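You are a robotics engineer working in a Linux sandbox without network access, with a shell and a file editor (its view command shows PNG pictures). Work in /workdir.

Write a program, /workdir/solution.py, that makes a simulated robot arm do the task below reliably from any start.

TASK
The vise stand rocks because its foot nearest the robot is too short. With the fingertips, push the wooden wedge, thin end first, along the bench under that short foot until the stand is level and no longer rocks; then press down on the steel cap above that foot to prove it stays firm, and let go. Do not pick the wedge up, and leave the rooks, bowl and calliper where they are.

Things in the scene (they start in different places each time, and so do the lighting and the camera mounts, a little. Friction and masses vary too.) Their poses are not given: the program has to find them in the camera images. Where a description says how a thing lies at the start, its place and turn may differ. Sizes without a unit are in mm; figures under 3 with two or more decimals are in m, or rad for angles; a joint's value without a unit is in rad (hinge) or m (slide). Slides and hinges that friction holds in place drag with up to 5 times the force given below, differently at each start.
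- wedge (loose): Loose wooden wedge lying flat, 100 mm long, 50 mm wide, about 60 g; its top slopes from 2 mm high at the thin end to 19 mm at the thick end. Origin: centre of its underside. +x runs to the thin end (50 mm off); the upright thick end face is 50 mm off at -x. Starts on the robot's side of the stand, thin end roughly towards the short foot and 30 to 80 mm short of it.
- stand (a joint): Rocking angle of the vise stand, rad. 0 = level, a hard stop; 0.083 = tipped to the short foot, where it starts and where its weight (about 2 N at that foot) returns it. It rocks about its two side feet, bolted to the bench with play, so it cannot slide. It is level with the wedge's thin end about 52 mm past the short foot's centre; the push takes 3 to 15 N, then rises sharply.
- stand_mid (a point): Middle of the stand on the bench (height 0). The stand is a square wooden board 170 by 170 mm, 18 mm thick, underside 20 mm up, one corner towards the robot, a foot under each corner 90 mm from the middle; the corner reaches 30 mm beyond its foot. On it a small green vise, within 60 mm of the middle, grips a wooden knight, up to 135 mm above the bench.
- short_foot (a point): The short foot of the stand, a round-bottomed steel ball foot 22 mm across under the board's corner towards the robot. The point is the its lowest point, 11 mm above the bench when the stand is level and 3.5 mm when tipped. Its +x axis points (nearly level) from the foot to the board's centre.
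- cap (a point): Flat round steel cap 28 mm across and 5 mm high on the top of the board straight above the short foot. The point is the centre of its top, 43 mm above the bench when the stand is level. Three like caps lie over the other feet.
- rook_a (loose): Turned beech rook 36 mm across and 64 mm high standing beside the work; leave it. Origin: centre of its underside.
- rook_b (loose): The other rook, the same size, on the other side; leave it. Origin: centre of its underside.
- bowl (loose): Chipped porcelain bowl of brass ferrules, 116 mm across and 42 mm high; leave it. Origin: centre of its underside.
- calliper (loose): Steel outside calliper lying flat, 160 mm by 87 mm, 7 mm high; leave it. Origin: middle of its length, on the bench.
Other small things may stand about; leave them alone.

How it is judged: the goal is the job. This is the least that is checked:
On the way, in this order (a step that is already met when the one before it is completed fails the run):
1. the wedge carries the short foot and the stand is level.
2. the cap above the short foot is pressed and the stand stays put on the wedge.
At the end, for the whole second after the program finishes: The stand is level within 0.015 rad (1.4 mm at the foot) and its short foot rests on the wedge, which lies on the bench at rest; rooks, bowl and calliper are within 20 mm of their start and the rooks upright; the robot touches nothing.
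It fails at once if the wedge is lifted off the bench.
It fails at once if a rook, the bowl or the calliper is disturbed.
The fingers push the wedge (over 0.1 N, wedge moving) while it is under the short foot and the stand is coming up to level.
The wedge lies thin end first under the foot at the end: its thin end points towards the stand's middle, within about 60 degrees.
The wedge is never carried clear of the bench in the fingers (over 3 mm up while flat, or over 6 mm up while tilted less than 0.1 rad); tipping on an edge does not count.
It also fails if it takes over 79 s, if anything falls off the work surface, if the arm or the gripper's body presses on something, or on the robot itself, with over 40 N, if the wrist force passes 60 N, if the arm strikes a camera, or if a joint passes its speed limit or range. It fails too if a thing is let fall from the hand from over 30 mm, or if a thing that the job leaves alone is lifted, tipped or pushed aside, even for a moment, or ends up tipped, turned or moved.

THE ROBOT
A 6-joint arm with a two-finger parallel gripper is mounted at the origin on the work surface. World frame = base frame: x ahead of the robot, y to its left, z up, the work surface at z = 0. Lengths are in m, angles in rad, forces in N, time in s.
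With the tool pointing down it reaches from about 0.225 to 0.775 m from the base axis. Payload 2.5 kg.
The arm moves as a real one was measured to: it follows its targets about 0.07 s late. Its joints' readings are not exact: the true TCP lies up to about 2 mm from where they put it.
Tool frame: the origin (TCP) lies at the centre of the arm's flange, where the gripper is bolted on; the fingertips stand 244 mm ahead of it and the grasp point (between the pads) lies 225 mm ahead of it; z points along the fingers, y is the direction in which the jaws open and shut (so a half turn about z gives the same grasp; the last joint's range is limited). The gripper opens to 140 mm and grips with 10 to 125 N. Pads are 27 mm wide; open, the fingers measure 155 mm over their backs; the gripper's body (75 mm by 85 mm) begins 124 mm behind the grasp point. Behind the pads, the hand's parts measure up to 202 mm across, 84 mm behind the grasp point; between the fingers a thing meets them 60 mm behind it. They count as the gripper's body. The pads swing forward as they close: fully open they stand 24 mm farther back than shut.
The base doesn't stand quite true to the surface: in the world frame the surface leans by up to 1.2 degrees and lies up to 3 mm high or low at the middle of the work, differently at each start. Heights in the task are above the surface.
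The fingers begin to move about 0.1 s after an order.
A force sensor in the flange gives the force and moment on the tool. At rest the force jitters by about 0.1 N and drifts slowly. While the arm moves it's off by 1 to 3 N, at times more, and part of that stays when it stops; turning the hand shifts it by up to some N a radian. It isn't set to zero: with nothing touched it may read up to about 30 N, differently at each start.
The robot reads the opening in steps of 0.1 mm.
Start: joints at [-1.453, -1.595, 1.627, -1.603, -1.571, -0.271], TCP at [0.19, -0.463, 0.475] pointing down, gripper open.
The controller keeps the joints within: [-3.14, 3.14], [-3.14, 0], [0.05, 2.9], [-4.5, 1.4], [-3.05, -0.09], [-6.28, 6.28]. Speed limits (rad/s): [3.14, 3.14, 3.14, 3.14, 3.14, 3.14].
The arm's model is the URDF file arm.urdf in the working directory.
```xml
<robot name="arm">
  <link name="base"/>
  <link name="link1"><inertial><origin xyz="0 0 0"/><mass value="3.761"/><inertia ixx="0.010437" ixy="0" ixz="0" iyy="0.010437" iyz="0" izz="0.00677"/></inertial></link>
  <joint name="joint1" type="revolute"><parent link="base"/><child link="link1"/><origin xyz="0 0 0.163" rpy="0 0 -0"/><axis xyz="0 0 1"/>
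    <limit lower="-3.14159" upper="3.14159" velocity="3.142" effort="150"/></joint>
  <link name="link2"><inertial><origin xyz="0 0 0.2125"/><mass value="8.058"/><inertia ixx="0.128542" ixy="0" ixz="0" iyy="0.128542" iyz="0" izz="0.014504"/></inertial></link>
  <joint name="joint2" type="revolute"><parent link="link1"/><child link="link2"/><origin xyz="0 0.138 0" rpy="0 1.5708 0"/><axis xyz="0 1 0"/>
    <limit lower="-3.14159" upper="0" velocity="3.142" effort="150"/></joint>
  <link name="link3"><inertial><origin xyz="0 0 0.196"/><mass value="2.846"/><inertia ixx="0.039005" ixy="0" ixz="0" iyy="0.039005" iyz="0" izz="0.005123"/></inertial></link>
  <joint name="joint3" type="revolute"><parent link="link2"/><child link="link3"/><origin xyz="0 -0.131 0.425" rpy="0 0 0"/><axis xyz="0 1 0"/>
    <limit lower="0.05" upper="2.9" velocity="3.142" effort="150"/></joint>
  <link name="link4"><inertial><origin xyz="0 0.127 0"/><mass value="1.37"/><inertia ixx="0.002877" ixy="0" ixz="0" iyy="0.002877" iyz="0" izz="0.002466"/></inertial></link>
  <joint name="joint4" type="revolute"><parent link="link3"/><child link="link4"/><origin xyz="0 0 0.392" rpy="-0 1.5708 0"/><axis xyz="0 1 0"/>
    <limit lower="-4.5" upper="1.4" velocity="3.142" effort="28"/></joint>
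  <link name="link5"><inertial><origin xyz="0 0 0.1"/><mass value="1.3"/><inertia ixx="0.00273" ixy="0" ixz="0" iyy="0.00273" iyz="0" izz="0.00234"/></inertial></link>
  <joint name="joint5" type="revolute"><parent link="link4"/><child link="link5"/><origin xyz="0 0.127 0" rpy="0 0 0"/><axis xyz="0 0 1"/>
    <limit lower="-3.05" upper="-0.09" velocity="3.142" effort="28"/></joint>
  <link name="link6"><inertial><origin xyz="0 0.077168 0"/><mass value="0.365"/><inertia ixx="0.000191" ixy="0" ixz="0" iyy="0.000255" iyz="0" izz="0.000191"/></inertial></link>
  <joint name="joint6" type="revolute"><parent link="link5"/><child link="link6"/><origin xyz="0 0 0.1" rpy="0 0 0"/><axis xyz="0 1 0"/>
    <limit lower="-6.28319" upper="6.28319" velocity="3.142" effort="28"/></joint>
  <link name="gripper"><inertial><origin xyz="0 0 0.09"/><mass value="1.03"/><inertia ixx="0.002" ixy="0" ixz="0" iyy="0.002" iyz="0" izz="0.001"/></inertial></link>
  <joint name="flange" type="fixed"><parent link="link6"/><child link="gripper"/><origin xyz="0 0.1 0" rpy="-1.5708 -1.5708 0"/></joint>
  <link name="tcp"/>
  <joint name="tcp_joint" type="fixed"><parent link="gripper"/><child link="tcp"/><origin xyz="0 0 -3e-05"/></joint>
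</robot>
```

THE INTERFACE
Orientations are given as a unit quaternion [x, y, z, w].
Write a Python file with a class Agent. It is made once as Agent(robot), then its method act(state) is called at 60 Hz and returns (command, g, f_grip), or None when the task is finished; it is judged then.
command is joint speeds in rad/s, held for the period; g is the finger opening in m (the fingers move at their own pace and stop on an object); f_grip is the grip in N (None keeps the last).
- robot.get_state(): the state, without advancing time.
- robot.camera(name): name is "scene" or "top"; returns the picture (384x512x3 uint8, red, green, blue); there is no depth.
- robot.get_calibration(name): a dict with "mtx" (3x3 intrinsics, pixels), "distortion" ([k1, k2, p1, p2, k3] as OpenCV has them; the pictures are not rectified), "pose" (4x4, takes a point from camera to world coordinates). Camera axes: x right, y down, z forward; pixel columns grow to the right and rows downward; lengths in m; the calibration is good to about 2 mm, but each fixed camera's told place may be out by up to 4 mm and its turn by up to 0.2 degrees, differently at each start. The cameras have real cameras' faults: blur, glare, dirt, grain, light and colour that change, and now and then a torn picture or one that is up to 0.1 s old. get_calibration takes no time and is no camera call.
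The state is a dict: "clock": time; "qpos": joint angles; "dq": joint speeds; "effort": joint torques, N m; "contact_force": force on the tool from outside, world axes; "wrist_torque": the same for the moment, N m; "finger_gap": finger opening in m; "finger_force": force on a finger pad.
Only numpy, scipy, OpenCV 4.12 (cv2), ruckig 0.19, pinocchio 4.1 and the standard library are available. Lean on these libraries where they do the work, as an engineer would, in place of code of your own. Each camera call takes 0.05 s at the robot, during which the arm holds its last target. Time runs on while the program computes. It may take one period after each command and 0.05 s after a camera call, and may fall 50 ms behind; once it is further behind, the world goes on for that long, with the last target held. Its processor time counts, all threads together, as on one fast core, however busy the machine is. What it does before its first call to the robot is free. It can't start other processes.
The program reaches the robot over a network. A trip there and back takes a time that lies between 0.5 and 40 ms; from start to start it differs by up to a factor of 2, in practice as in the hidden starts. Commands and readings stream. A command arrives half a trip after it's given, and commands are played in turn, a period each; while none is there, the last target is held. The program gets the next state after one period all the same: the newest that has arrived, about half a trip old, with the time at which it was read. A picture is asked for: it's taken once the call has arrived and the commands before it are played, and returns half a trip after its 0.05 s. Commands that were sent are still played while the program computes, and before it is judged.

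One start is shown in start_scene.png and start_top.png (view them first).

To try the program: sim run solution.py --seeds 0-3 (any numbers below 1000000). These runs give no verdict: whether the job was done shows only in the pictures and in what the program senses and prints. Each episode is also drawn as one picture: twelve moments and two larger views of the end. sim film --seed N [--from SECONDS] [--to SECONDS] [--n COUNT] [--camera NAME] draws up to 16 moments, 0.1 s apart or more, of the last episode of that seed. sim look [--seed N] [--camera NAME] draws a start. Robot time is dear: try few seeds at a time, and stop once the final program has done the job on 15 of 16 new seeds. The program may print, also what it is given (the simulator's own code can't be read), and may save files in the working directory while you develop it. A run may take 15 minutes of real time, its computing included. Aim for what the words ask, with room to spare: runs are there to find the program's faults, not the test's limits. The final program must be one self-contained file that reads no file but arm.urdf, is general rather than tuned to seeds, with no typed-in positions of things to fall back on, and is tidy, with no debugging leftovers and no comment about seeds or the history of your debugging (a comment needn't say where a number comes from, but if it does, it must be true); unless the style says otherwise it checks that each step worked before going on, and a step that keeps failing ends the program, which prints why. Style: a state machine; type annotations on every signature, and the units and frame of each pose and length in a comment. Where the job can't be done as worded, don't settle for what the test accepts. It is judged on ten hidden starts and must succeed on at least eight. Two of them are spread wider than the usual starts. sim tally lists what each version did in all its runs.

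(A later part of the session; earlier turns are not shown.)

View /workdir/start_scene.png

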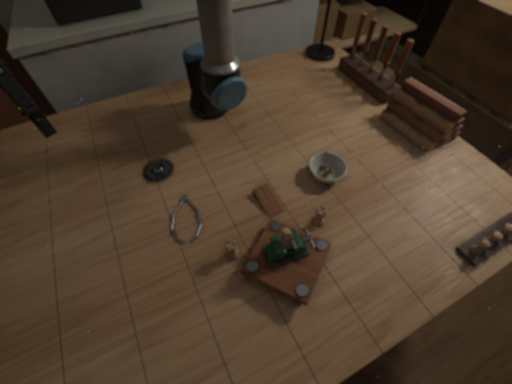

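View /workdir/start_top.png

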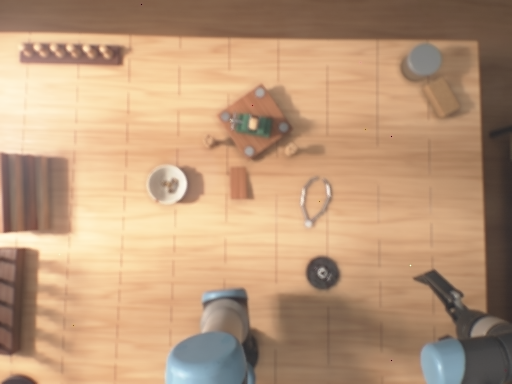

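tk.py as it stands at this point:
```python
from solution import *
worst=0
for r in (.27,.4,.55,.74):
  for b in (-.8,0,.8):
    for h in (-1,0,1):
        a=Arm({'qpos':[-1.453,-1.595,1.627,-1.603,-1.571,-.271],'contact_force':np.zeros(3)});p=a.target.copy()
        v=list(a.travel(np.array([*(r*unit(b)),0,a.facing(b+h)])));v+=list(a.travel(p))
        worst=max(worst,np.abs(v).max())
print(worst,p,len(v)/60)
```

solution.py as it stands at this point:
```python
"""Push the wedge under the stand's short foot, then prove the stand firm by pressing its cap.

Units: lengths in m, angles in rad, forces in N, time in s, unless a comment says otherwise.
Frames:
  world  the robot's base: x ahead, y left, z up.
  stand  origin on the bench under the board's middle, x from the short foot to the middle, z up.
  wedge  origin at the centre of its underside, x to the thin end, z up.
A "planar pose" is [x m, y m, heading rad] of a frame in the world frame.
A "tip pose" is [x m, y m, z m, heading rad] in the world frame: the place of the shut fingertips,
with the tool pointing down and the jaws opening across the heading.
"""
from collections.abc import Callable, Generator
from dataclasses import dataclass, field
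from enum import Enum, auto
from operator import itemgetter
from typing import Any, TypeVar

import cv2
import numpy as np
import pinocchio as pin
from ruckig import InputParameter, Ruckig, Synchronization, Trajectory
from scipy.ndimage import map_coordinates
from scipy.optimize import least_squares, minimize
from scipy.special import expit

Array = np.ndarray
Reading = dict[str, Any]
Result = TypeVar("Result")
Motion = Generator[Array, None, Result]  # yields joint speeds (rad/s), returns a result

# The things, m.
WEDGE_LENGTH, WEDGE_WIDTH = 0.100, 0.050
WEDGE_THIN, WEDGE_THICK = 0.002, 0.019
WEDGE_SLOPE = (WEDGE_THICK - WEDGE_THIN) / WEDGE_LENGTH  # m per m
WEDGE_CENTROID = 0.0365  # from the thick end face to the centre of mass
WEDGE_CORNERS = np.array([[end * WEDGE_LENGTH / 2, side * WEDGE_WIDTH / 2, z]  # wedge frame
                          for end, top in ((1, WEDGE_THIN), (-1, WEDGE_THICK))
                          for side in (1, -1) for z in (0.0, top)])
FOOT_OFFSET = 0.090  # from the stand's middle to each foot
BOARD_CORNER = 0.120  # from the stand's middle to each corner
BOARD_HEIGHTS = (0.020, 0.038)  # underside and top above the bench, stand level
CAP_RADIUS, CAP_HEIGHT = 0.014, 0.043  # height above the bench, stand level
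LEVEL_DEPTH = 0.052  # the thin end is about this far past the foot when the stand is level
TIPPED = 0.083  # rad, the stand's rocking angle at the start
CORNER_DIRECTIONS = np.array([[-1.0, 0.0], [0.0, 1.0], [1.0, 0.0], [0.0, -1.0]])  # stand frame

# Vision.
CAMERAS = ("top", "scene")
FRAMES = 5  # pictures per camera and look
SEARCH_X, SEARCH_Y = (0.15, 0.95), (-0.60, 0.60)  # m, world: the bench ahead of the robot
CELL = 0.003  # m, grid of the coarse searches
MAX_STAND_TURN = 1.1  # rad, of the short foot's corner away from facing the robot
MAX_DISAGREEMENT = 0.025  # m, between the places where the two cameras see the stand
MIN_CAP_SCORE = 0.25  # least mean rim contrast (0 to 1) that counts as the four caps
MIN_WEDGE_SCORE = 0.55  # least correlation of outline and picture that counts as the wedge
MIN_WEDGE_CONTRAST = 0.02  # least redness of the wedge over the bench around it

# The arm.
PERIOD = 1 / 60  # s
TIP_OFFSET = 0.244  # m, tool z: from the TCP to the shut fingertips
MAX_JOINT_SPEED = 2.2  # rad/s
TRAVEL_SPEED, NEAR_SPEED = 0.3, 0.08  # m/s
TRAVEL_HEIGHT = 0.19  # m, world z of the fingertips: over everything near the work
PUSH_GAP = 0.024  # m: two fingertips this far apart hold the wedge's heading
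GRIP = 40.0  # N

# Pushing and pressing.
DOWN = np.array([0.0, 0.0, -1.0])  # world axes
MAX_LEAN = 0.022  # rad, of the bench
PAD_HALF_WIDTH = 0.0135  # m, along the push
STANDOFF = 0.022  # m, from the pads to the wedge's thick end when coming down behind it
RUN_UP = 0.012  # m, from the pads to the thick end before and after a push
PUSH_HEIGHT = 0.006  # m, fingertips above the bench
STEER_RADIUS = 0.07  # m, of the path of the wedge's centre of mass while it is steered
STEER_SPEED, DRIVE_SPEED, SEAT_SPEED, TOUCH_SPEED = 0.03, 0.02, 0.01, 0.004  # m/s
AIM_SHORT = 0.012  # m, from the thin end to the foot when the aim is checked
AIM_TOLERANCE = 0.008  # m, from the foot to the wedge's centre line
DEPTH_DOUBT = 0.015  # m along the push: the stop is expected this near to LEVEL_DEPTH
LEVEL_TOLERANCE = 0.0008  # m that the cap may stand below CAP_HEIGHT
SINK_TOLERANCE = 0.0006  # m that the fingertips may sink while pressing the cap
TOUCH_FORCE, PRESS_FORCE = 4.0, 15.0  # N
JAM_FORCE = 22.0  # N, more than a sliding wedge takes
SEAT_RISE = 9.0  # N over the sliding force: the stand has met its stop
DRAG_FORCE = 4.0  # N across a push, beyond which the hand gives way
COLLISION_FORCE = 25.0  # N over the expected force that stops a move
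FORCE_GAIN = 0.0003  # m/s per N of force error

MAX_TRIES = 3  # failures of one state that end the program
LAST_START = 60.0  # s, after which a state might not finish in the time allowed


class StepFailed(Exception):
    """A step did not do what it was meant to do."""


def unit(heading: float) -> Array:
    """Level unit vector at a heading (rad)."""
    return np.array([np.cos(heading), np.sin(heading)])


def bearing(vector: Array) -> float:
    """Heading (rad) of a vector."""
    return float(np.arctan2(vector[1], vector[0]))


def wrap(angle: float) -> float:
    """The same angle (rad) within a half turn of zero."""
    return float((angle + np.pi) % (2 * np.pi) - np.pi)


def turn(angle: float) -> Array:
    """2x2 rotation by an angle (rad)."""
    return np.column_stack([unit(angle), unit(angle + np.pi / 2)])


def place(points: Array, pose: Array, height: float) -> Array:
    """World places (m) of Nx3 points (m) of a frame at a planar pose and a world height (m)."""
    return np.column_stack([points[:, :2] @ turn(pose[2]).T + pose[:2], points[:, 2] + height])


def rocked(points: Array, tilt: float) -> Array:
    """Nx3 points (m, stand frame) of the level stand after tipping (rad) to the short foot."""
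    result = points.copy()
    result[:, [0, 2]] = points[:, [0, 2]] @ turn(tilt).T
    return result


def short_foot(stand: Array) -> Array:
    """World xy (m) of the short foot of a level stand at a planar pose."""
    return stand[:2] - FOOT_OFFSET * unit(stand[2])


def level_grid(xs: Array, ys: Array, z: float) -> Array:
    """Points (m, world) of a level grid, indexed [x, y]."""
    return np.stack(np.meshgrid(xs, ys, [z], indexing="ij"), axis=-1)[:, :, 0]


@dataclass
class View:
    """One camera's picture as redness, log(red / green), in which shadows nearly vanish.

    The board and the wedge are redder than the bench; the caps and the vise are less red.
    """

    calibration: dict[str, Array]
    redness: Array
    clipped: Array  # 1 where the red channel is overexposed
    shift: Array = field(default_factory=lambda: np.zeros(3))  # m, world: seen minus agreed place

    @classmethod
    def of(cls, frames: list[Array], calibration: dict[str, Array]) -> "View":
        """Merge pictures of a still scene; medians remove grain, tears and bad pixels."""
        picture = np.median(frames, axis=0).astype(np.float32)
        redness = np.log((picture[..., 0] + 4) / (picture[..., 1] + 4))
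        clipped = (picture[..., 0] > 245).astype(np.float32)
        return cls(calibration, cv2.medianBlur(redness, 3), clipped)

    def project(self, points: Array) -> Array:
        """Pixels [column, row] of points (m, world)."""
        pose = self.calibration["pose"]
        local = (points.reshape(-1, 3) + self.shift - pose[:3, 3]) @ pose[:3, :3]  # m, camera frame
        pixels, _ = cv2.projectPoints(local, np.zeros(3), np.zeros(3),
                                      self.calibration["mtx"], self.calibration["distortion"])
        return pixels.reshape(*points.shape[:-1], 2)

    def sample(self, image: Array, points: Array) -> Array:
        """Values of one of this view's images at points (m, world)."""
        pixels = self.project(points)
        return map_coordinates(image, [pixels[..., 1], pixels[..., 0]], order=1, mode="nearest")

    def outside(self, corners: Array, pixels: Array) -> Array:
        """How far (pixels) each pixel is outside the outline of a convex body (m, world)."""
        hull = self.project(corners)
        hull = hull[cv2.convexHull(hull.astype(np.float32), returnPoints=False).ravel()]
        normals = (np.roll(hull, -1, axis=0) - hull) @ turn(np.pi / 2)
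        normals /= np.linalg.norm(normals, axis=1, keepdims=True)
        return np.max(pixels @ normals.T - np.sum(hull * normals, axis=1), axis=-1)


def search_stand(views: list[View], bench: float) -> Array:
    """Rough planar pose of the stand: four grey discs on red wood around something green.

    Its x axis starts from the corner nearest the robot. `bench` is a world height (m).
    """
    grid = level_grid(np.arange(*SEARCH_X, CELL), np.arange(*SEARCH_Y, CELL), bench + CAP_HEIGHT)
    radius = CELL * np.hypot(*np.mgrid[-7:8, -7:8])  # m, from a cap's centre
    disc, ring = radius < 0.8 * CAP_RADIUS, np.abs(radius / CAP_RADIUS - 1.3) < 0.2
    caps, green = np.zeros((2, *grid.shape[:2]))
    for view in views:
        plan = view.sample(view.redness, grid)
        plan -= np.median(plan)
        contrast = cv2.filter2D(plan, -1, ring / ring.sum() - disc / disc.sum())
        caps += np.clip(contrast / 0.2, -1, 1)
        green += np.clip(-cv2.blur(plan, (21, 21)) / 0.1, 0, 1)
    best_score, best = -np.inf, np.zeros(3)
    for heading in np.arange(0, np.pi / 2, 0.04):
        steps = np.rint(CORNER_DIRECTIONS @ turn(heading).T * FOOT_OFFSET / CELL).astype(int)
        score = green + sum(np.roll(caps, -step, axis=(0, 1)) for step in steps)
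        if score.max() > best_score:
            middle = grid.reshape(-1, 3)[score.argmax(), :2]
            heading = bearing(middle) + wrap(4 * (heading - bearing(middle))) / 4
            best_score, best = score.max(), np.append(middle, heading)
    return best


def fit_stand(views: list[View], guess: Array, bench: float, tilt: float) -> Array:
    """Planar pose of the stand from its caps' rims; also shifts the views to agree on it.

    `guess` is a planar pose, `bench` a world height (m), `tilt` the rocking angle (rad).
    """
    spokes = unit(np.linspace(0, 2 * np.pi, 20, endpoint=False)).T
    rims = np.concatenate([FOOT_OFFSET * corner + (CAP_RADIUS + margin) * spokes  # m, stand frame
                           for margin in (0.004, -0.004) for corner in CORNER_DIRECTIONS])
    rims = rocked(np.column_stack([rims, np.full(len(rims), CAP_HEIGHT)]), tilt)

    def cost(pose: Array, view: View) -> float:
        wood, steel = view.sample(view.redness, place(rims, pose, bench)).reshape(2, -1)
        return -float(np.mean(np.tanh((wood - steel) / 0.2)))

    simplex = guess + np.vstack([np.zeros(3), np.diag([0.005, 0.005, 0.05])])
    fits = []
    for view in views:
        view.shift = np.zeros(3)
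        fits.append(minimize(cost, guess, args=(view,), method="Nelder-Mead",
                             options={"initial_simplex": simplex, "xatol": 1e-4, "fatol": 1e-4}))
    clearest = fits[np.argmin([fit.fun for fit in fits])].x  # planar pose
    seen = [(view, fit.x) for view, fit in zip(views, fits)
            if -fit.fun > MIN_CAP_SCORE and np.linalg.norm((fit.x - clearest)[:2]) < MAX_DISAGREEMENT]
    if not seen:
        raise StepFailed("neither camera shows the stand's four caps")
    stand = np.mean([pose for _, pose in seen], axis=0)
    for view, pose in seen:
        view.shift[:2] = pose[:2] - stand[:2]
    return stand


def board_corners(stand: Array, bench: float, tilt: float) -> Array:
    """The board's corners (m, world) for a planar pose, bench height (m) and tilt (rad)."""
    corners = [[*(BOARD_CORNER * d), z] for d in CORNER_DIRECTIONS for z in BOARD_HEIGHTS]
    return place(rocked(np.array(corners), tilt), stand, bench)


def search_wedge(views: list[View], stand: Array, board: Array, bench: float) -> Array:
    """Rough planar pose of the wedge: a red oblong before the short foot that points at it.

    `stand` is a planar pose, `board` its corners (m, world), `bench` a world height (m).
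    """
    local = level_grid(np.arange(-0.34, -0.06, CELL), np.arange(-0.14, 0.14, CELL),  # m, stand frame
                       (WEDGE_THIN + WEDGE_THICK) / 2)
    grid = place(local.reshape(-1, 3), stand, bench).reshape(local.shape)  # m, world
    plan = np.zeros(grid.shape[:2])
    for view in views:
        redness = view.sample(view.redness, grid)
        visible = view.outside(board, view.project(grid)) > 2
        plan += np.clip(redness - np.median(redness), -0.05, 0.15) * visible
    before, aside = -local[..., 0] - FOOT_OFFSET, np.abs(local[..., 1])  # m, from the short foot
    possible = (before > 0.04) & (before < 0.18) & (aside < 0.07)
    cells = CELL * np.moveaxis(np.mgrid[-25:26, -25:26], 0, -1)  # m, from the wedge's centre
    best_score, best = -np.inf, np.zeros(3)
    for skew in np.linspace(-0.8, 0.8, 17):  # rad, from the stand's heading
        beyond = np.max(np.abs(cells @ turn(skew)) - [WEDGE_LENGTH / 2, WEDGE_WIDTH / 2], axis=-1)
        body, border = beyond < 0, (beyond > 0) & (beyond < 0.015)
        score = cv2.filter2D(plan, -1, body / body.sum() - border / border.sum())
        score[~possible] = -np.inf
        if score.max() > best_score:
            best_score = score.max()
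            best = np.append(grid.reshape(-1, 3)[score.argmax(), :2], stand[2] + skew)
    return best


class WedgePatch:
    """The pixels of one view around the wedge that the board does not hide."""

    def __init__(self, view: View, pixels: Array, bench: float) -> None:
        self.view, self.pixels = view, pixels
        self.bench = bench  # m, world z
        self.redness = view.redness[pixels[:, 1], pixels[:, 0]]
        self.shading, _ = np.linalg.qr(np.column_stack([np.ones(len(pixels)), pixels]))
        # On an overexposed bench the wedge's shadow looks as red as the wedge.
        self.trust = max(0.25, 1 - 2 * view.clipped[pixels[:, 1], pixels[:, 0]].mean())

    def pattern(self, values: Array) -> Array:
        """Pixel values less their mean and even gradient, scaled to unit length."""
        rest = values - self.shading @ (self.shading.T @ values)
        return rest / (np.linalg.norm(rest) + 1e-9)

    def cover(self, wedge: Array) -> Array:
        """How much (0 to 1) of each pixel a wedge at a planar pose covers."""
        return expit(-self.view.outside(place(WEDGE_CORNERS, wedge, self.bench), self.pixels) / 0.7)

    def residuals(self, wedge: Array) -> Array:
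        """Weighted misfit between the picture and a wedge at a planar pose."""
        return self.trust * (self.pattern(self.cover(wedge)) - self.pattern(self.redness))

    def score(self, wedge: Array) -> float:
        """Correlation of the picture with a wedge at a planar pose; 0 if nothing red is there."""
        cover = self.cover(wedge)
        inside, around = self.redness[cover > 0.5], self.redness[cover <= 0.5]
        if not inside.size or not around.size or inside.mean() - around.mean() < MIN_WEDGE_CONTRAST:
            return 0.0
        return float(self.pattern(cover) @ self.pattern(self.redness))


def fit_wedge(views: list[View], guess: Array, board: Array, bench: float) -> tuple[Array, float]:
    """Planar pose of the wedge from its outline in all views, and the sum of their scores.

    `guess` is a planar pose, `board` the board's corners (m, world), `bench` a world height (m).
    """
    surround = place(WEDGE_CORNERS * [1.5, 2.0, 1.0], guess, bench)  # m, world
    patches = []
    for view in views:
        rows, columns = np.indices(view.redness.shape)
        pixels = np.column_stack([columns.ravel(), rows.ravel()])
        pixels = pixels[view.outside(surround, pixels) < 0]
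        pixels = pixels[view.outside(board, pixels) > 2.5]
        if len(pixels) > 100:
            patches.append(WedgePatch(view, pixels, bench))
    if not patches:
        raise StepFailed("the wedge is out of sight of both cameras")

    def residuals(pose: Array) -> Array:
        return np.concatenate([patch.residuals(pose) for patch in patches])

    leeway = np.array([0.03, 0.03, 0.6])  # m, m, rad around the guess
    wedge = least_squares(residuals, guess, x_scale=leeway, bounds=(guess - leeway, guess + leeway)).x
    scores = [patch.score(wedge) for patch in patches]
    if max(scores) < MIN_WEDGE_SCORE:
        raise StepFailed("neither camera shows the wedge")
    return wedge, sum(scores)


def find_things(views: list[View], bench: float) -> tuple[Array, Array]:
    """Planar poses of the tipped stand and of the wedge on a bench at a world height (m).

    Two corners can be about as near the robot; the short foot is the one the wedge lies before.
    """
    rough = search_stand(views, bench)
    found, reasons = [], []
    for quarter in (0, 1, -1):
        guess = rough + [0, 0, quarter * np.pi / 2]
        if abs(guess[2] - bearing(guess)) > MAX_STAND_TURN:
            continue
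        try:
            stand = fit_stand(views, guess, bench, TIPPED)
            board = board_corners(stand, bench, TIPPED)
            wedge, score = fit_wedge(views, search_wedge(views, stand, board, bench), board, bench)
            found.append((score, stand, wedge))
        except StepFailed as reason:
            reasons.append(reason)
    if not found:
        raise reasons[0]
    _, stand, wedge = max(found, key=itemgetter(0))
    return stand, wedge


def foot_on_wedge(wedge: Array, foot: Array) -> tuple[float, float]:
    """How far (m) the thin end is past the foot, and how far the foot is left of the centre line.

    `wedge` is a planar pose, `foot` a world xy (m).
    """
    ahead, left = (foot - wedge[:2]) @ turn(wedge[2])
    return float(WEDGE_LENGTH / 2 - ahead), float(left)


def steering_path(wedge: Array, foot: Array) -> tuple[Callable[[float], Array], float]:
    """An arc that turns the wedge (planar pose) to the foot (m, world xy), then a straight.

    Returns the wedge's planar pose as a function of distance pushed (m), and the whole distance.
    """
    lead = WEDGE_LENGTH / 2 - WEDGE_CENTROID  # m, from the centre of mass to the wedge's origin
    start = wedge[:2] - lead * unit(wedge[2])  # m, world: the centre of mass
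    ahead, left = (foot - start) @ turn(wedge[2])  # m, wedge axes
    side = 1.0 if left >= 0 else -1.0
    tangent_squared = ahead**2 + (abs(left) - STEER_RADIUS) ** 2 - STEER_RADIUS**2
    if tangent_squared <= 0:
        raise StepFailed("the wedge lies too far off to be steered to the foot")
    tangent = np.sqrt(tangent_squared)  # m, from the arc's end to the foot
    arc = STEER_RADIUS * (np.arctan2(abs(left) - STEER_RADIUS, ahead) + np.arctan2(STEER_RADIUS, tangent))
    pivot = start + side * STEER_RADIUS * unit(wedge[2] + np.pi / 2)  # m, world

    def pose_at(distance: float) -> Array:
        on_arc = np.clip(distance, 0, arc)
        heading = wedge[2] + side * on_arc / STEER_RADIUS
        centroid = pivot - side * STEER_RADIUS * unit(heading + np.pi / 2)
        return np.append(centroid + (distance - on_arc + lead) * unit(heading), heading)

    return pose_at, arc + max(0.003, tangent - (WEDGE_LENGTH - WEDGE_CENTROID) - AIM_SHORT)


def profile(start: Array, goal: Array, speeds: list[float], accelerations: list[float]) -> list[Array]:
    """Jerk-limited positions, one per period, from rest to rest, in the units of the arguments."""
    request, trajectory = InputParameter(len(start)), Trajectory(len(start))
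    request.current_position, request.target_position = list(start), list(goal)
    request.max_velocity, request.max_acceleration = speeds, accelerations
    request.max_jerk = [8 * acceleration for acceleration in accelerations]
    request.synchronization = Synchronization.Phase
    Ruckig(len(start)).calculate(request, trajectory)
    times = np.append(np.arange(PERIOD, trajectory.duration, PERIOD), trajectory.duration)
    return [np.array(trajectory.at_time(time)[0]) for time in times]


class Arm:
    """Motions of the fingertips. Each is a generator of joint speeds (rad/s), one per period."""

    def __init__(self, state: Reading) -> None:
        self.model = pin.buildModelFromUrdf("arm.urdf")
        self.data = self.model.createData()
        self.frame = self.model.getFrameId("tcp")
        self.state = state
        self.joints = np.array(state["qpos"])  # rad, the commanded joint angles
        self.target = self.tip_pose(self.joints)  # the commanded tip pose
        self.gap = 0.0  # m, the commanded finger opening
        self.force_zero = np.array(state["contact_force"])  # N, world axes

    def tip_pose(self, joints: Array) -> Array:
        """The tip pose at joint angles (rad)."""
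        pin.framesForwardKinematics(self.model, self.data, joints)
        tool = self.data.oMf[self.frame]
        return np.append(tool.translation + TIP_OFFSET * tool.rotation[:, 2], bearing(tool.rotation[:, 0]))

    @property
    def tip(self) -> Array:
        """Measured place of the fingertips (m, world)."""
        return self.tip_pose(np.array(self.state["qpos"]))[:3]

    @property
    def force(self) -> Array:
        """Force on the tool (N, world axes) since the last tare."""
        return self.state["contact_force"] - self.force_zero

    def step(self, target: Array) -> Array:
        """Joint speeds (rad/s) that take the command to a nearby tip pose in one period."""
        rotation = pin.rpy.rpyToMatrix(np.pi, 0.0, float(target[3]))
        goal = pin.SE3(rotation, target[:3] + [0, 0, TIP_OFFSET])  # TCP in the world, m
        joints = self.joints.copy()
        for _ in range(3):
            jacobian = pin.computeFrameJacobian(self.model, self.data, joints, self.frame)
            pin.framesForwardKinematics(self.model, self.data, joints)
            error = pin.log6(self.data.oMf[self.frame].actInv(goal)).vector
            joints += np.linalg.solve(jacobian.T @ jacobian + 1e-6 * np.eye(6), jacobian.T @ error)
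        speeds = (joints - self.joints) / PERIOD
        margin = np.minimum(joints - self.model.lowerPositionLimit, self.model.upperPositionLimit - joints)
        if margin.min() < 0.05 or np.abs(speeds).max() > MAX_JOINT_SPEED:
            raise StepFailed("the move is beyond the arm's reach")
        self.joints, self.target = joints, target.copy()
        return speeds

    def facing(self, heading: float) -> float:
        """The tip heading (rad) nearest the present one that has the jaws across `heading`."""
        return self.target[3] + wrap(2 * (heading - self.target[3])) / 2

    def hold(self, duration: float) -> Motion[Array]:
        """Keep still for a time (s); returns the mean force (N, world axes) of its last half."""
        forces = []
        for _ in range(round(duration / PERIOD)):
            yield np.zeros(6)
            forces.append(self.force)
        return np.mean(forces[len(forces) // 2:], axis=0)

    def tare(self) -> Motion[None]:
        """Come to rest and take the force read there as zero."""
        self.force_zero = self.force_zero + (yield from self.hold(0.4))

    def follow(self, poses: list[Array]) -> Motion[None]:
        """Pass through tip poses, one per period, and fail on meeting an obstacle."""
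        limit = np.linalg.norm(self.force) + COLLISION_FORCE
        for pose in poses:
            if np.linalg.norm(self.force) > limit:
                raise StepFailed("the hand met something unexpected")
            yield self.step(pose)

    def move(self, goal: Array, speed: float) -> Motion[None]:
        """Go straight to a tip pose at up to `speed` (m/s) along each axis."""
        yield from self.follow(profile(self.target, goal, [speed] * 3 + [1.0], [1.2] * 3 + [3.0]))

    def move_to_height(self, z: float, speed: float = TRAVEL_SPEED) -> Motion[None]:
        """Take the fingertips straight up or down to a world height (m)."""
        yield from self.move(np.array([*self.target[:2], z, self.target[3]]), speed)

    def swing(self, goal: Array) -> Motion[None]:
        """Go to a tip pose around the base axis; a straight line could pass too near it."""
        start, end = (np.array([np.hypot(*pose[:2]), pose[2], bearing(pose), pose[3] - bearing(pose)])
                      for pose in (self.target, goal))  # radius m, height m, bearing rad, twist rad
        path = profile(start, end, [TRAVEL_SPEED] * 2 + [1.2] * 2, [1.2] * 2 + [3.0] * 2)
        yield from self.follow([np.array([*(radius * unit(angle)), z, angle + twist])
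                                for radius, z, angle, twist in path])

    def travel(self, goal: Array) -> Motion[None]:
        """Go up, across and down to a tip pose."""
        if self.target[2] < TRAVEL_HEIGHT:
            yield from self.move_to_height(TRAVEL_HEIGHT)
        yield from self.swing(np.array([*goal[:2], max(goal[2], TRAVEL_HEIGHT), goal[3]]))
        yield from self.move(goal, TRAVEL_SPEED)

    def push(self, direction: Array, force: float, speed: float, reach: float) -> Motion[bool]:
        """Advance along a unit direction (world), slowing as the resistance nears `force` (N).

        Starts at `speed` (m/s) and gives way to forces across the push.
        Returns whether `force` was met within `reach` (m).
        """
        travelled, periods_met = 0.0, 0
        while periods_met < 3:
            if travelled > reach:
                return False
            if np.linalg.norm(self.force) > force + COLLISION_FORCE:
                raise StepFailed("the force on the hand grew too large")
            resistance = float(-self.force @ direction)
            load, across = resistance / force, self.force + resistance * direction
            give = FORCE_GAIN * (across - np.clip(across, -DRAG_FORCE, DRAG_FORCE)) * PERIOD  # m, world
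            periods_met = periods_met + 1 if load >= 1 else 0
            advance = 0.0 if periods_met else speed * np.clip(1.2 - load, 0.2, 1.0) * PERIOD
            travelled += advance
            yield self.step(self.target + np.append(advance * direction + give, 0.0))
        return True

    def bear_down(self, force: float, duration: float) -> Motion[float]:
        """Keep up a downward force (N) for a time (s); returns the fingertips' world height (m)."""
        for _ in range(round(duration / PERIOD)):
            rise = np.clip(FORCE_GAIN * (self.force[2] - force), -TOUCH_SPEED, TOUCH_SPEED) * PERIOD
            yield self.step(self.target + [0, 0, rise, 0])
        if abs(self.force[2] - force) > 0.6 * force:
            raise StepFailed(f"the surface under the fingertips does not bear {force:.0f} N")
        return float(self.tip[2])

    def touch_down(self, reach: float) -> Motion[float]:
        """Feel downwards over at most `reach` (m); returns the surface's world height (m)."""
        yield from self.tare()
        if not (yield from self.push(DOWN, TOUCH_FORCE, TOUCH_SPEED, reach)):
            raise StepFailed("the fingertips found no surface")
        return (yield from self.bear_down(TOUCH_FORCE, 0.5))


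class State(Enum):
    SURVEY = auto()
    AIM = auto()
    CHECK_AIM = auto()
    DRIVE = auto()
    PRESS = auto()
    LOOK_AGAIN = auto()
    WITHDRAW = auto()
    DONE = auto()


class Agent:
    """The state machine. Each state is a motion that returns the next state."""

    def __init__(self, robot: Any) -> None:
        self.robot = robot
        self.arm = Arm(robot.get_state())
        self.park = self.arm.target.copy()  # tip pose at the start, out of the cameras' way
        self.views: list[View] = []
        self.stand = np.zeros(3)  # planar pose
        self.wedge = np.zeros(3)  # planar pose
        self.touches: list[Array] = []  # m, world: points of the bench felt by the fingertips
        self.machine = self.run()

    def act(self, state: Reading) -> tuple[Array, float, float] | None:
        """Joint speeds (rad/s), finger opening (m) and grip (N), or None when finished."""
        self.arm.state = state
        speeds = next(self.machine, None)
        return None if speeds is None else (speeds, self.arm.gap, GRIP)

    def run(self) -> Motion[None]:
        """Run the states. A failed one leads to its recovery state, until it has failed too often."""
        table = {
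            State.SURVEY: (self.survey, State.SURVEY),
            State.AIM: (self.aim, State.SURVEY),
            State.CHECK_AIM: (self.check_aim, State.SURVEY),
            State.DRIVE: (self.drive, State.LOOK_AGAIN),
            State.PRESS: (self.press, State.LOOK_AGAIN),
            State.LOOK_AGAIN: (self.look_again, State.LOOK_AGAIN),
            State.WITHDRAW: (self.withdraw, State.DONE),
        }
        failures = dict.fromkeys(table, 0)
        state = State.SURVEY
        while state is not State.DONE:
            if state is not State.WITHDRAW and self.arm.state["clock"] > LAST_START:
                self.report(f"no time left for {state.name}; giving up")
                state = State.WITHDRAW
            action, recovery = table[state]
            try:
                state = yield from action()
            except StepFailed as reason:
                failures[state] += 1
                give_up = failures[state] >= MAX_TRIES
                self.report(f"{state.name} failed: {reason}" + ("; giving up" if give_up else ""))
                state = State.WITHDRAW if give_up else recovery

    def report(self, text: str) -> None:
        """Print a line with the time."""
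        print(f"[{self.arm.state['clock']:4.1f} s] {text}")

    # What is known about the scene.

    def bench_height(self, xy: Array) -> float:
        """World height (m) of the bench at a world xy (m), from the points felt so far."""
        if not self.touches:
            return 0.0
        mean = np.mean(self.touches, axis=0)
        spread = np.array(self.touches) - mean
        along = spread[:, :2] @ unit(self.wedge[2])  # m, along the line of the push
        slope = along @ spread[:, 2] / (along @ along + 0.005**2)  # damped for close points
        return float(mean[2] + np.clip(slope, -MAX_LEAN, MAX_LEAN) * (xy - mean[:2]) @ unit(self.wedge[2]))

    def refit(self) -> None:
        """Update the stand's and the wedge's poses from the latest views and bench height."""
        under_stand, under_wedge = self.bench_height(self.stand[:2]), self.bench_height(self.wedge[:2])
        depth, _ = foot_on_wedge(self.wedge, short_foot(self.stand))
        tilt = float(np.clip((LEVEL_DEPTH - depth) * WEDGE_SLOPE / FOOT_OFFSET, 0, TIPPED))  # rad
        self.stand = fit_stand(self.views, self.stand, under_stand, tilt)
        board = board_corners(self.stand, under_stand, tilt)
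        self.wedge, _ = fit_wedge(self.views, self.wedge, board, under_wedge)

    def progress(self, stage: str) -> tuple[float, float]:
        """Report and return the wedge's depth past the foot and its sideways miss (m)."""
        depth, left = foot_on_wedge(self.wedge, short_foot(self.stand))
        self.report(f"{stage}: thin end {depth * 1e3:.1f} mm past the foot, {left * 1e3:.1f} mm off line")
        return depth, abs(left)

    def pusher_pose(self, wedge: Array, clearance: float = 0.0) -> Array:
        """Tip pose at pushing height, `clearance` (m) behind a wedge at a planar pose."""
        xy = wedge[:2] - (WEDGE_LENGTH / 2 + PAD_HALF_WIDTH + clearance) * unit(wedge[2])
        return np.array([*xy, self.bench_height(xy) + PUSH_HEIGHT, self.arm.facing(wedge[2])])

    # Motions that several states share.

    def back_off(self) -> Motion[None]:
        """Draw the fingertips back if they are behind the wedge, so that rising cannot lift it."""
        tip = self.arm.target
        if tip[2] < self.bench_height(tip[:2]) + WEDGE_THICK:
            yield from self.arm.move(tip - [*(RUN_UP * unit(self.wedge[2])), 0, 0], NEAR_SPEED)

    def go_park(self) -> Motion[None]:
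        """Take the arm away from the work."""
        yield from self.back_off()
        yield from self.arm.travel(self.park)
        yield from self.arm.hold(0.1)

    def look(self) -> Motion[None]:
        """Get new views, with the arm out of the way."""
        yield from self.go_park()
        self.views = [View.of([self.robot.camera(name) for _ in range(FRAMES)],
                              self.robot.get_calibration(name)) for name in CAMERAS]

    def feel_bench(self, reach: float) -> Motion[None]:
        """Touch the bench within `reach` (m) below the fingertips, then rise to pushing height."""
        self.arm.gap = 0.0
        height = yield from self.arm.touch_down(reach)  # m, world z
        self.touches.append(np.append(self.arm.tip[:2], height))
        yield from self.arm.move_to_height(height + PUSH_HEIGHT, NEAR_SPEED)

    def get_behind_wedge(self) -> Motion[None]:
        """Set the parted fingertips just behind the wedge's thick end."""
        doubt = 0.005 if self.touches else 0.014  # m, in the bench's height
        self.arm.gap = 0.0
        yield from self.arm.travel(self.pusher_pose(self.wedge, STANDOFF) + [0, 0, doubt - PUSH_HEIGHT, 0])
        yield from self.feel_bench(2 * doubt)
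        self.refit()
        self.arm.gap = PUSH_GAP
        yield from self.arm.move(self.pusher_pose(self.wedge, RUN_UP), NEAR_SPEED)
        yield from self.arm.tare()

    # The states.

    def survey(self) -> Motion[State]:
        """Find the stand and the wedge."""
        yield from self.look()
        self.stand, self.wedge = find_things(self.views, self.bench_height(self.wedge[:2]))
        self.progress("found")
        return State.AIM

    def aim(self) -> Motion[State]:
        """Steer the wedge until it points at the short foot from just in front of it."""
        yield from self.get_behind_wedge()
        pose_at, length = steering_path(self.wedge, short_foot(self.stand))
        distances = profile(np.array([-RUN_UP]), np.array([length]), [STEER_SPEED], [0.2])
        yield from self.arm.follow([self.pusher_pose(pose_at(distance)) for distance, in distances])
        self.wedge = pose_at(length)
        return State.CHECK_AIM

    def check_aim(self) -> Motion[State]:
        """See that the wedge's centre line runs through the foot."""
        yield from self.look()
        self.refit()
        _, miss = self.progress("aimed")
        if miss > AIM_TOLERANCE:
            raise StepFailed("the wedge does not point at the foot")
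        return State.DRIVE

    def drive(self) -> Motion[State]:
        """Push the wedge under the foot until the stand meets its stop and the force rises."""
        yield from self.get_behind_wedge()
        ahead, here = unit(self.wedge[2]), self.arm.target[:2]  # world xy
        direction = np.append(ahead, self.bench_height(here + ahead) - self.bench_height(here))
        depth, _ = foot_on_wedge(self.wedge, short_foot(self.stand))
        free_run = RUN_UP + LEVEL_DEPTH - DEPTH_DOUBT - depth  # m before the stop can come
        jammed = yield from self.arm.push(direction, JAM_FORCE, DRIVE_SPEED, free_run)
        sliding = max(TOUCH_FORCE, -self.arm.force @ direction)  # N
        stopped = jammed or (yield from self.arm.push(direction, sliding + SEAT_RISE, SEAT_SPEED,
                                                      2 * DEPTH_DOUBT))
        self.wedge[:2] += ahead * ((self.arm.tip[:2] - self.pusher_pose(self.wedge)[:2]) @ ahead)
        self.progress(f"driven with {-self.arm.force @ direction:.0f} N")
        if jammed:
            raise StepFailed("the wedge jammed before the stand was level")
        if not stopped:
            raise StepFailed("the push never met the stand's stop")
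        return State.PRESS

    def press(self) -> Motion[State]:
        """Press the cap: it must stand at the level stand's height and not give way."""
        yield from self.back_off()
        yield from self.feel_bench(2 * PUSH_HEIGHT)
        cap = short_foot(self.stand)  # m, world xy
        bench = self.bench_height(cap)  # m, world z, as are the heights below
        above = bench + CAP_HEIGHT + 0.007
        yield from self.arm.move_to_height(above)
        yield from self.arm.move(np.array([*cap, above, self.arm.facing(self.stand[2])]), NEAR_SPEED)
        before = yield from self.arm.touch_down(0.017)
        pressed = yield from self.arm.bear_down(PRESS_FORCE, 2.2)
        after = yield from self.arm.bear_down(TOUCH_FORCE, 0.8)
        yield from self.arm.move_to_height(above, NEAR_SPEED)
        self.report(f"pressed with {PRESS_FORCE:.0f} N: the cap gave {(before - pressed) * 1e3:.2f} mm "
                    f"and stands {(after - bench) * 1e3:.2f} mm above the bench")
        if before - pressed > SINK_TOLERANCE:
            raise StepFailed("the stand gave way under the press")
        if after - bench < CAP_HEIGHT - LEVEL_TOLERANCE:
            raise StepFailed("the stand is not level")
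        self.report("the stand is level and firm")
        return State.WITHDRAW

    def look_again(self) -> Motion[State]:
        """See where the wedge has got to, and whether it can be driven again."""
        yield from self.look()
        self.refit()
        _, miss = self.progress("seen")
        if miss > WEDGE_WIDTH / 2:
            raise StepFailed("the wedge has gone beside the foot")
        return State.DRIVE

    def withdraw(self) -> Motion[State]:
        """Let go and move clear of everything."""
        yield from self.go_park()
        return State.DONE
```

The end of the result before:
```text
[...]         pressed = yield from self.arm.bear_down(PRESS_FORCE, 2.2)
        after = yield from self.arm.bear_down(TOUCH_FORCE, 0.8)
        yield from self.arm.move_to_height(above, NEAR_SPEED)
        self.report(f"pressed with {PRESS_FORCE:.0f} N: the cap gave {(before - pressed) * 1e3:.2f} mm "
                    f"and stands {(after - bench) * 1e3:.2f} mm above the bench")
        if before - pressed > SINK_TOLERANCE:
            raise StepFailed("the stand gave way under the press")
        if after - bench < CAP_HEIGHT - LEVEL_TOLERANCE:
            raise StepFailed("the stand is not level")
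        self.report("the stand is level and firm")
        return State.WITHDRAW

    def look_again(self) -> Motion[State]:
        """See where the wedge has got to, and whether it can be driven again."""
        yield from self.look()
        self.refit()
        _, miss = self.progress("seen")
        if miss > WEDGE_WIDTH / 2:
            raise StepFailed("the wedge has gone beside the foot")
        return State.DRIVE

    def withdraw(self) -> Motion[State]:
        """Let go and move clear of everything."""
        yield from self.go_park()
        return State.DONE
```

```bash
cd /workdir; python - <<'E'
s=open('solution.py').read()
for a,b in [("LEVEL_TOLERANCE = 0.0008","LEVEL_TOLERANCE = 0.0006"),
('"""Points (m, world) of a level grid, indexed [x, y]."""','"""Points of a level grid (m, in the frame of the arguments), indexed [x, y]."""'),
("CAP_RADIUS, CAP_HEIGHT = 0.014, 0.043  # height above the bench, stand level","CAP_RADIUS = 0.014\nCAP_HEIGHT = 0.043  # its top above the bench, stand level")]:
    assert s.count(a)==1,a
    s=s.replace(a,b)
open('solution.py','w').write(s)
E
python tk.py && sim run solution.py --seeds 1000-1003
```

```text
1.5481254163263536 [ 0.18959856 -0.46250579  0.23138191 -1.18199633] 6.683333333333334
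seed 1000: ran (44.51 s, 0.42 s of it while the program computed)
  peaks (forces smoothed over 0.04 s; joint_speed as a share of its limit): {'wrist_N': 16.82, 'joint_speed': 0.4}
  printed:
    [ 0.1 s] found: thin end -67.0 mm past the foot, 8.3 mm off line
    [17.2 s] aimed: thin end -12.9 mm past the foot, 2.6 mm off line
    [29.5 s] driven with 13 N: thin end 55.3 mm past the foot, 1.9 mm off line
    [40.5 s] pressed with 15 N: the cap gave 0.17 mm and stands 43.04 mm above the bench
    [40.5 s] the stand is level and firm
seed 1001: ran (41.33 s, 0.48 s of it while the program computed)
  peaks (forces smoothed over 0.04 s; joint_speed as a share of its limit): {'wrist_N': 15.84, 'joint_speed': 0.4}
  printed:
    [ 0.1 s] found: thin end -67.3 mm past the foot, 8.0 mm off line
    [14.7 s] aimed: thin end -11.6 mm past the foot, -5.4 mm off line
    [26.7 s] driven with 13 N: thin end 55.8 mm past the foot, -4.6 mm off line
    [37.5 s] pressed with 15 N: the cap gave 0.14 mm and stands 43.07 mm above the bench
    [37.5 s] the stand is level and firm
seed 1002: ran (39.62 s, 0.28 s of it while the program computed)
  peaks (forces smoothed over 0.04 s; joint_speed as a share of its limit): {'wrist_N': 16.14, 'joint_speed': 0.39}
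  printed:
    [ 0.1 s] found: thin end -56.0 mm past the foot, -4.3 mm off line
    [13.2 s] aimed: thin end -11.2 mm past the foot, 0.8 mm off line
    [25.0 s] driven with 14 N: thin end 54.4 mm past the foot, 0.9 mm off line
    [35.9 s] pressed with 15 N: the cap gave 0.15 mm and stands 43.04 mm above the bench
    [35.9 s] the stand is level and firm
seed 1003: ran (40.22 s, 0.43 s of it while the program computed)
  peaks (forces smoothed over 0.04 s; joint_speed as a share of its limit): {'wrist_N': 16.41, 'joint_speed': 0.4}
  printed:
    [ 0.1 s] found: thin end -46.8 mm past the foot, -15.9 mm off line
    [13.7 s] aimed: thin end -12.3 mm past the foot, 2.7 mm off line
    [25.5 s] driven with 13 N: thin end 55.4 mm past the foot, 2.7 mm off line
    [36.5 s] pressed with 15 N: the cap gave 0.12 mm and stands 43.02 mm above the bench
    [36.5 s] the stand is level and firm
seed 1000 drawn, picture: /workdir/pics/film_36_1000.png
seed 1001 drawn, picture: /workdir/pics/film_36_1001.png
seed 1002 drawn, picture: /workdir/pics/film_36_1002.png
seed 1003 drawn, picture: /workdir/pics/film_36_1003.png
4 run
```

```bash
cd /workdir; sim run solution.py --seeds 1004-1009
```

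View /workdir/pics/film_36_1000.png

```text
seed 1004: ran (40.34 s, 0.29 s of it while the program computed)
  peaks (forces smoothed over 0.04 s; joint_speed as a share of its limit): {'wrist_N': 16.61, 'joint_speed': 0.39}
  printed:
    [ 0.1 s] found: thin end -38.9 mm past the foot, 25.1 mm off line
    [14.1 s] aimed: thin end -8.7 mm past the foot, -0.5 mm off line
    [25.9 s] driven with 14 N: thin end 55.1 mm past the foot, -0.5 mm off line
    [36.7 s] pressed with 15 N: the cap gave 0.13 mm and stands 43.21 mm above the bench
    [36.7 s] the stand is level and firm
seed 1005: ran (41.14 s, 0.26 s of it while the program computed)
  peaks (forces smoothed over 0.04 s; joint_speed as a share of its limit): {'wrist_N': 16.81, 'joint_speed': 0.39}
  printed:
    [ 0.1 s] found: thin end -36.4 mm past the foot, 3.3 mm off line
    [13.9 s] aimed: thin end -13.1 mm past the foot, -0.7 mm off line
    [26.3 s] driven with 13 N: thin end 56.4 mm past the foot, -0.7 mm off line
    [37.2 s] pressed with 15 N: the cap gave 0.13 mm and stands 43.03 mm above the bench
    [37.2 s] the stand is level and firm
seed 1006: ran (42.72 s, 1.25 s of it while the program computed)
  peaks (forces smoothed over 0.04 s; joint_speed as a share of its limit): {'wrist_N': 14.07, 'joint_speed': 0.37}
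  printed:
    [ 0.1 s] found: thin end -62.3 mm past the foot, 7.6 mm off line
    [15.0 s] aimed: thin end -16.8 mm past the foot, -8.2 mm off line
    [15.0 s] CHECK_AIM failed: the wedge does not point at the foot
    [15.9 s] found: thin end -16.8 mm past the foot, -7.8 mm off line
    [27.4 s] aimed: thin end -13.9 mm past the foot, -13.7 mm off line
    [27.4 s] CHECK_AIM failed: the wedge does not point at the foot
    [28.4 s] found: thin end -14.5 mm past the foot, 2.1 mm off line
    [40.4 s] aimed: thin end -13.0 mm past the foot, -15.3 mm off line
    [40.4 s] CHECK_AIM failed: the wedge does not point at the foot; giving up
seed 1007: ran (53.73 s, 0.66 s of it while the program computed)
  peaks (forces smoothed over 0.04 s; joint_speed as a share of its limit): {'wrist_N': 16.33, 'joint_speed': 0.39}
  printed:
    [ 0.1 s] found: thin end -40.2 mm past the foot, 8.1 mm off line
    [14.7 s] aimed: thin end -14.9 mm past the foot, -8.1 mm off line
    [14.7 s] CHECK_AIM failed: the wedge does not point at the foot
    [15.7 s] found: thin end -16.3 mm past the foot, -8.2 mm off line
    [26.6 s] aimed: thin end -7.3 mm past the foot, -4.8 mm off line
    [38.8 s] driven with 14 N: thin end 56.1 mm past the foot, -4.8 mm off line
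    [49.9 s] pressed with 15 N: the cap gave 0.15 mm and stands 43.06 mm above the bench
    [49.9 s] the stand is level and firm
seed 1008: ran (39.63 s, 0.31 s of it while the program computed)
  peaks (forces smoothed over 0.04 s; joint_speed as a share of its limit): {'wrist_N': 16.31, 'joint_speed': 0.39}
  printed:
    [ 0.1 s] found: thin end -38.7 mm past the foot, 14.5 mm off line
    [13.6 s] aimed: thin end -7.1 mm past the foot, 0.5 mm off line
    [24.9 s] driven with 13 N: thin end 53.0 mm past the foot, 0.5 mm off line
    [35.9 s] pressed with 15 N: the cap gave 0.15 mm and stands 43.09 mm above the bench
    [35.9 s] the stand is level and firm
seed 1009: ran (40.09 s, 0.33 s of it while the program computed)
  peaks (forces smoothed over 0.04 s; joint_speed as a share of its limit): {'wrist_N': 16.73, 'joint_speed': 0.4}
  printed:
    [ 0.1 s] found: thin end -48.1 mm past the foot, 17.4 mm off line
    [14.0 s] aimed: thin end -10.2 mm past the foot, -2.3 mm off line
    [25.6 s] driven with 13 N: thin end 54.7 mm past the foot, -2.4 mm off line
    [36.5 s] pressed with 15 N: the cap gave 0.16 mm and stands 43.11 mm above the bench
    [36.5 s] the stand is level and firm
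seed 1004 drawn, picture: /workdir/pics/film_42_1004.png
seed 1005 drawn, picture: /workdir/pics/film_42_1005.png
seed 1006 drawn, picture: /workdir/pics/film_42_1006.png
seed 1007 drawn, picture: /workdir/pics/film_42_1007.png
seed 1008 drawn, picture: /workdir/pics/film_42_1008.png
seed 1009 drawn, picture: /workdir/pics/film_42_1009.png
6 run
```

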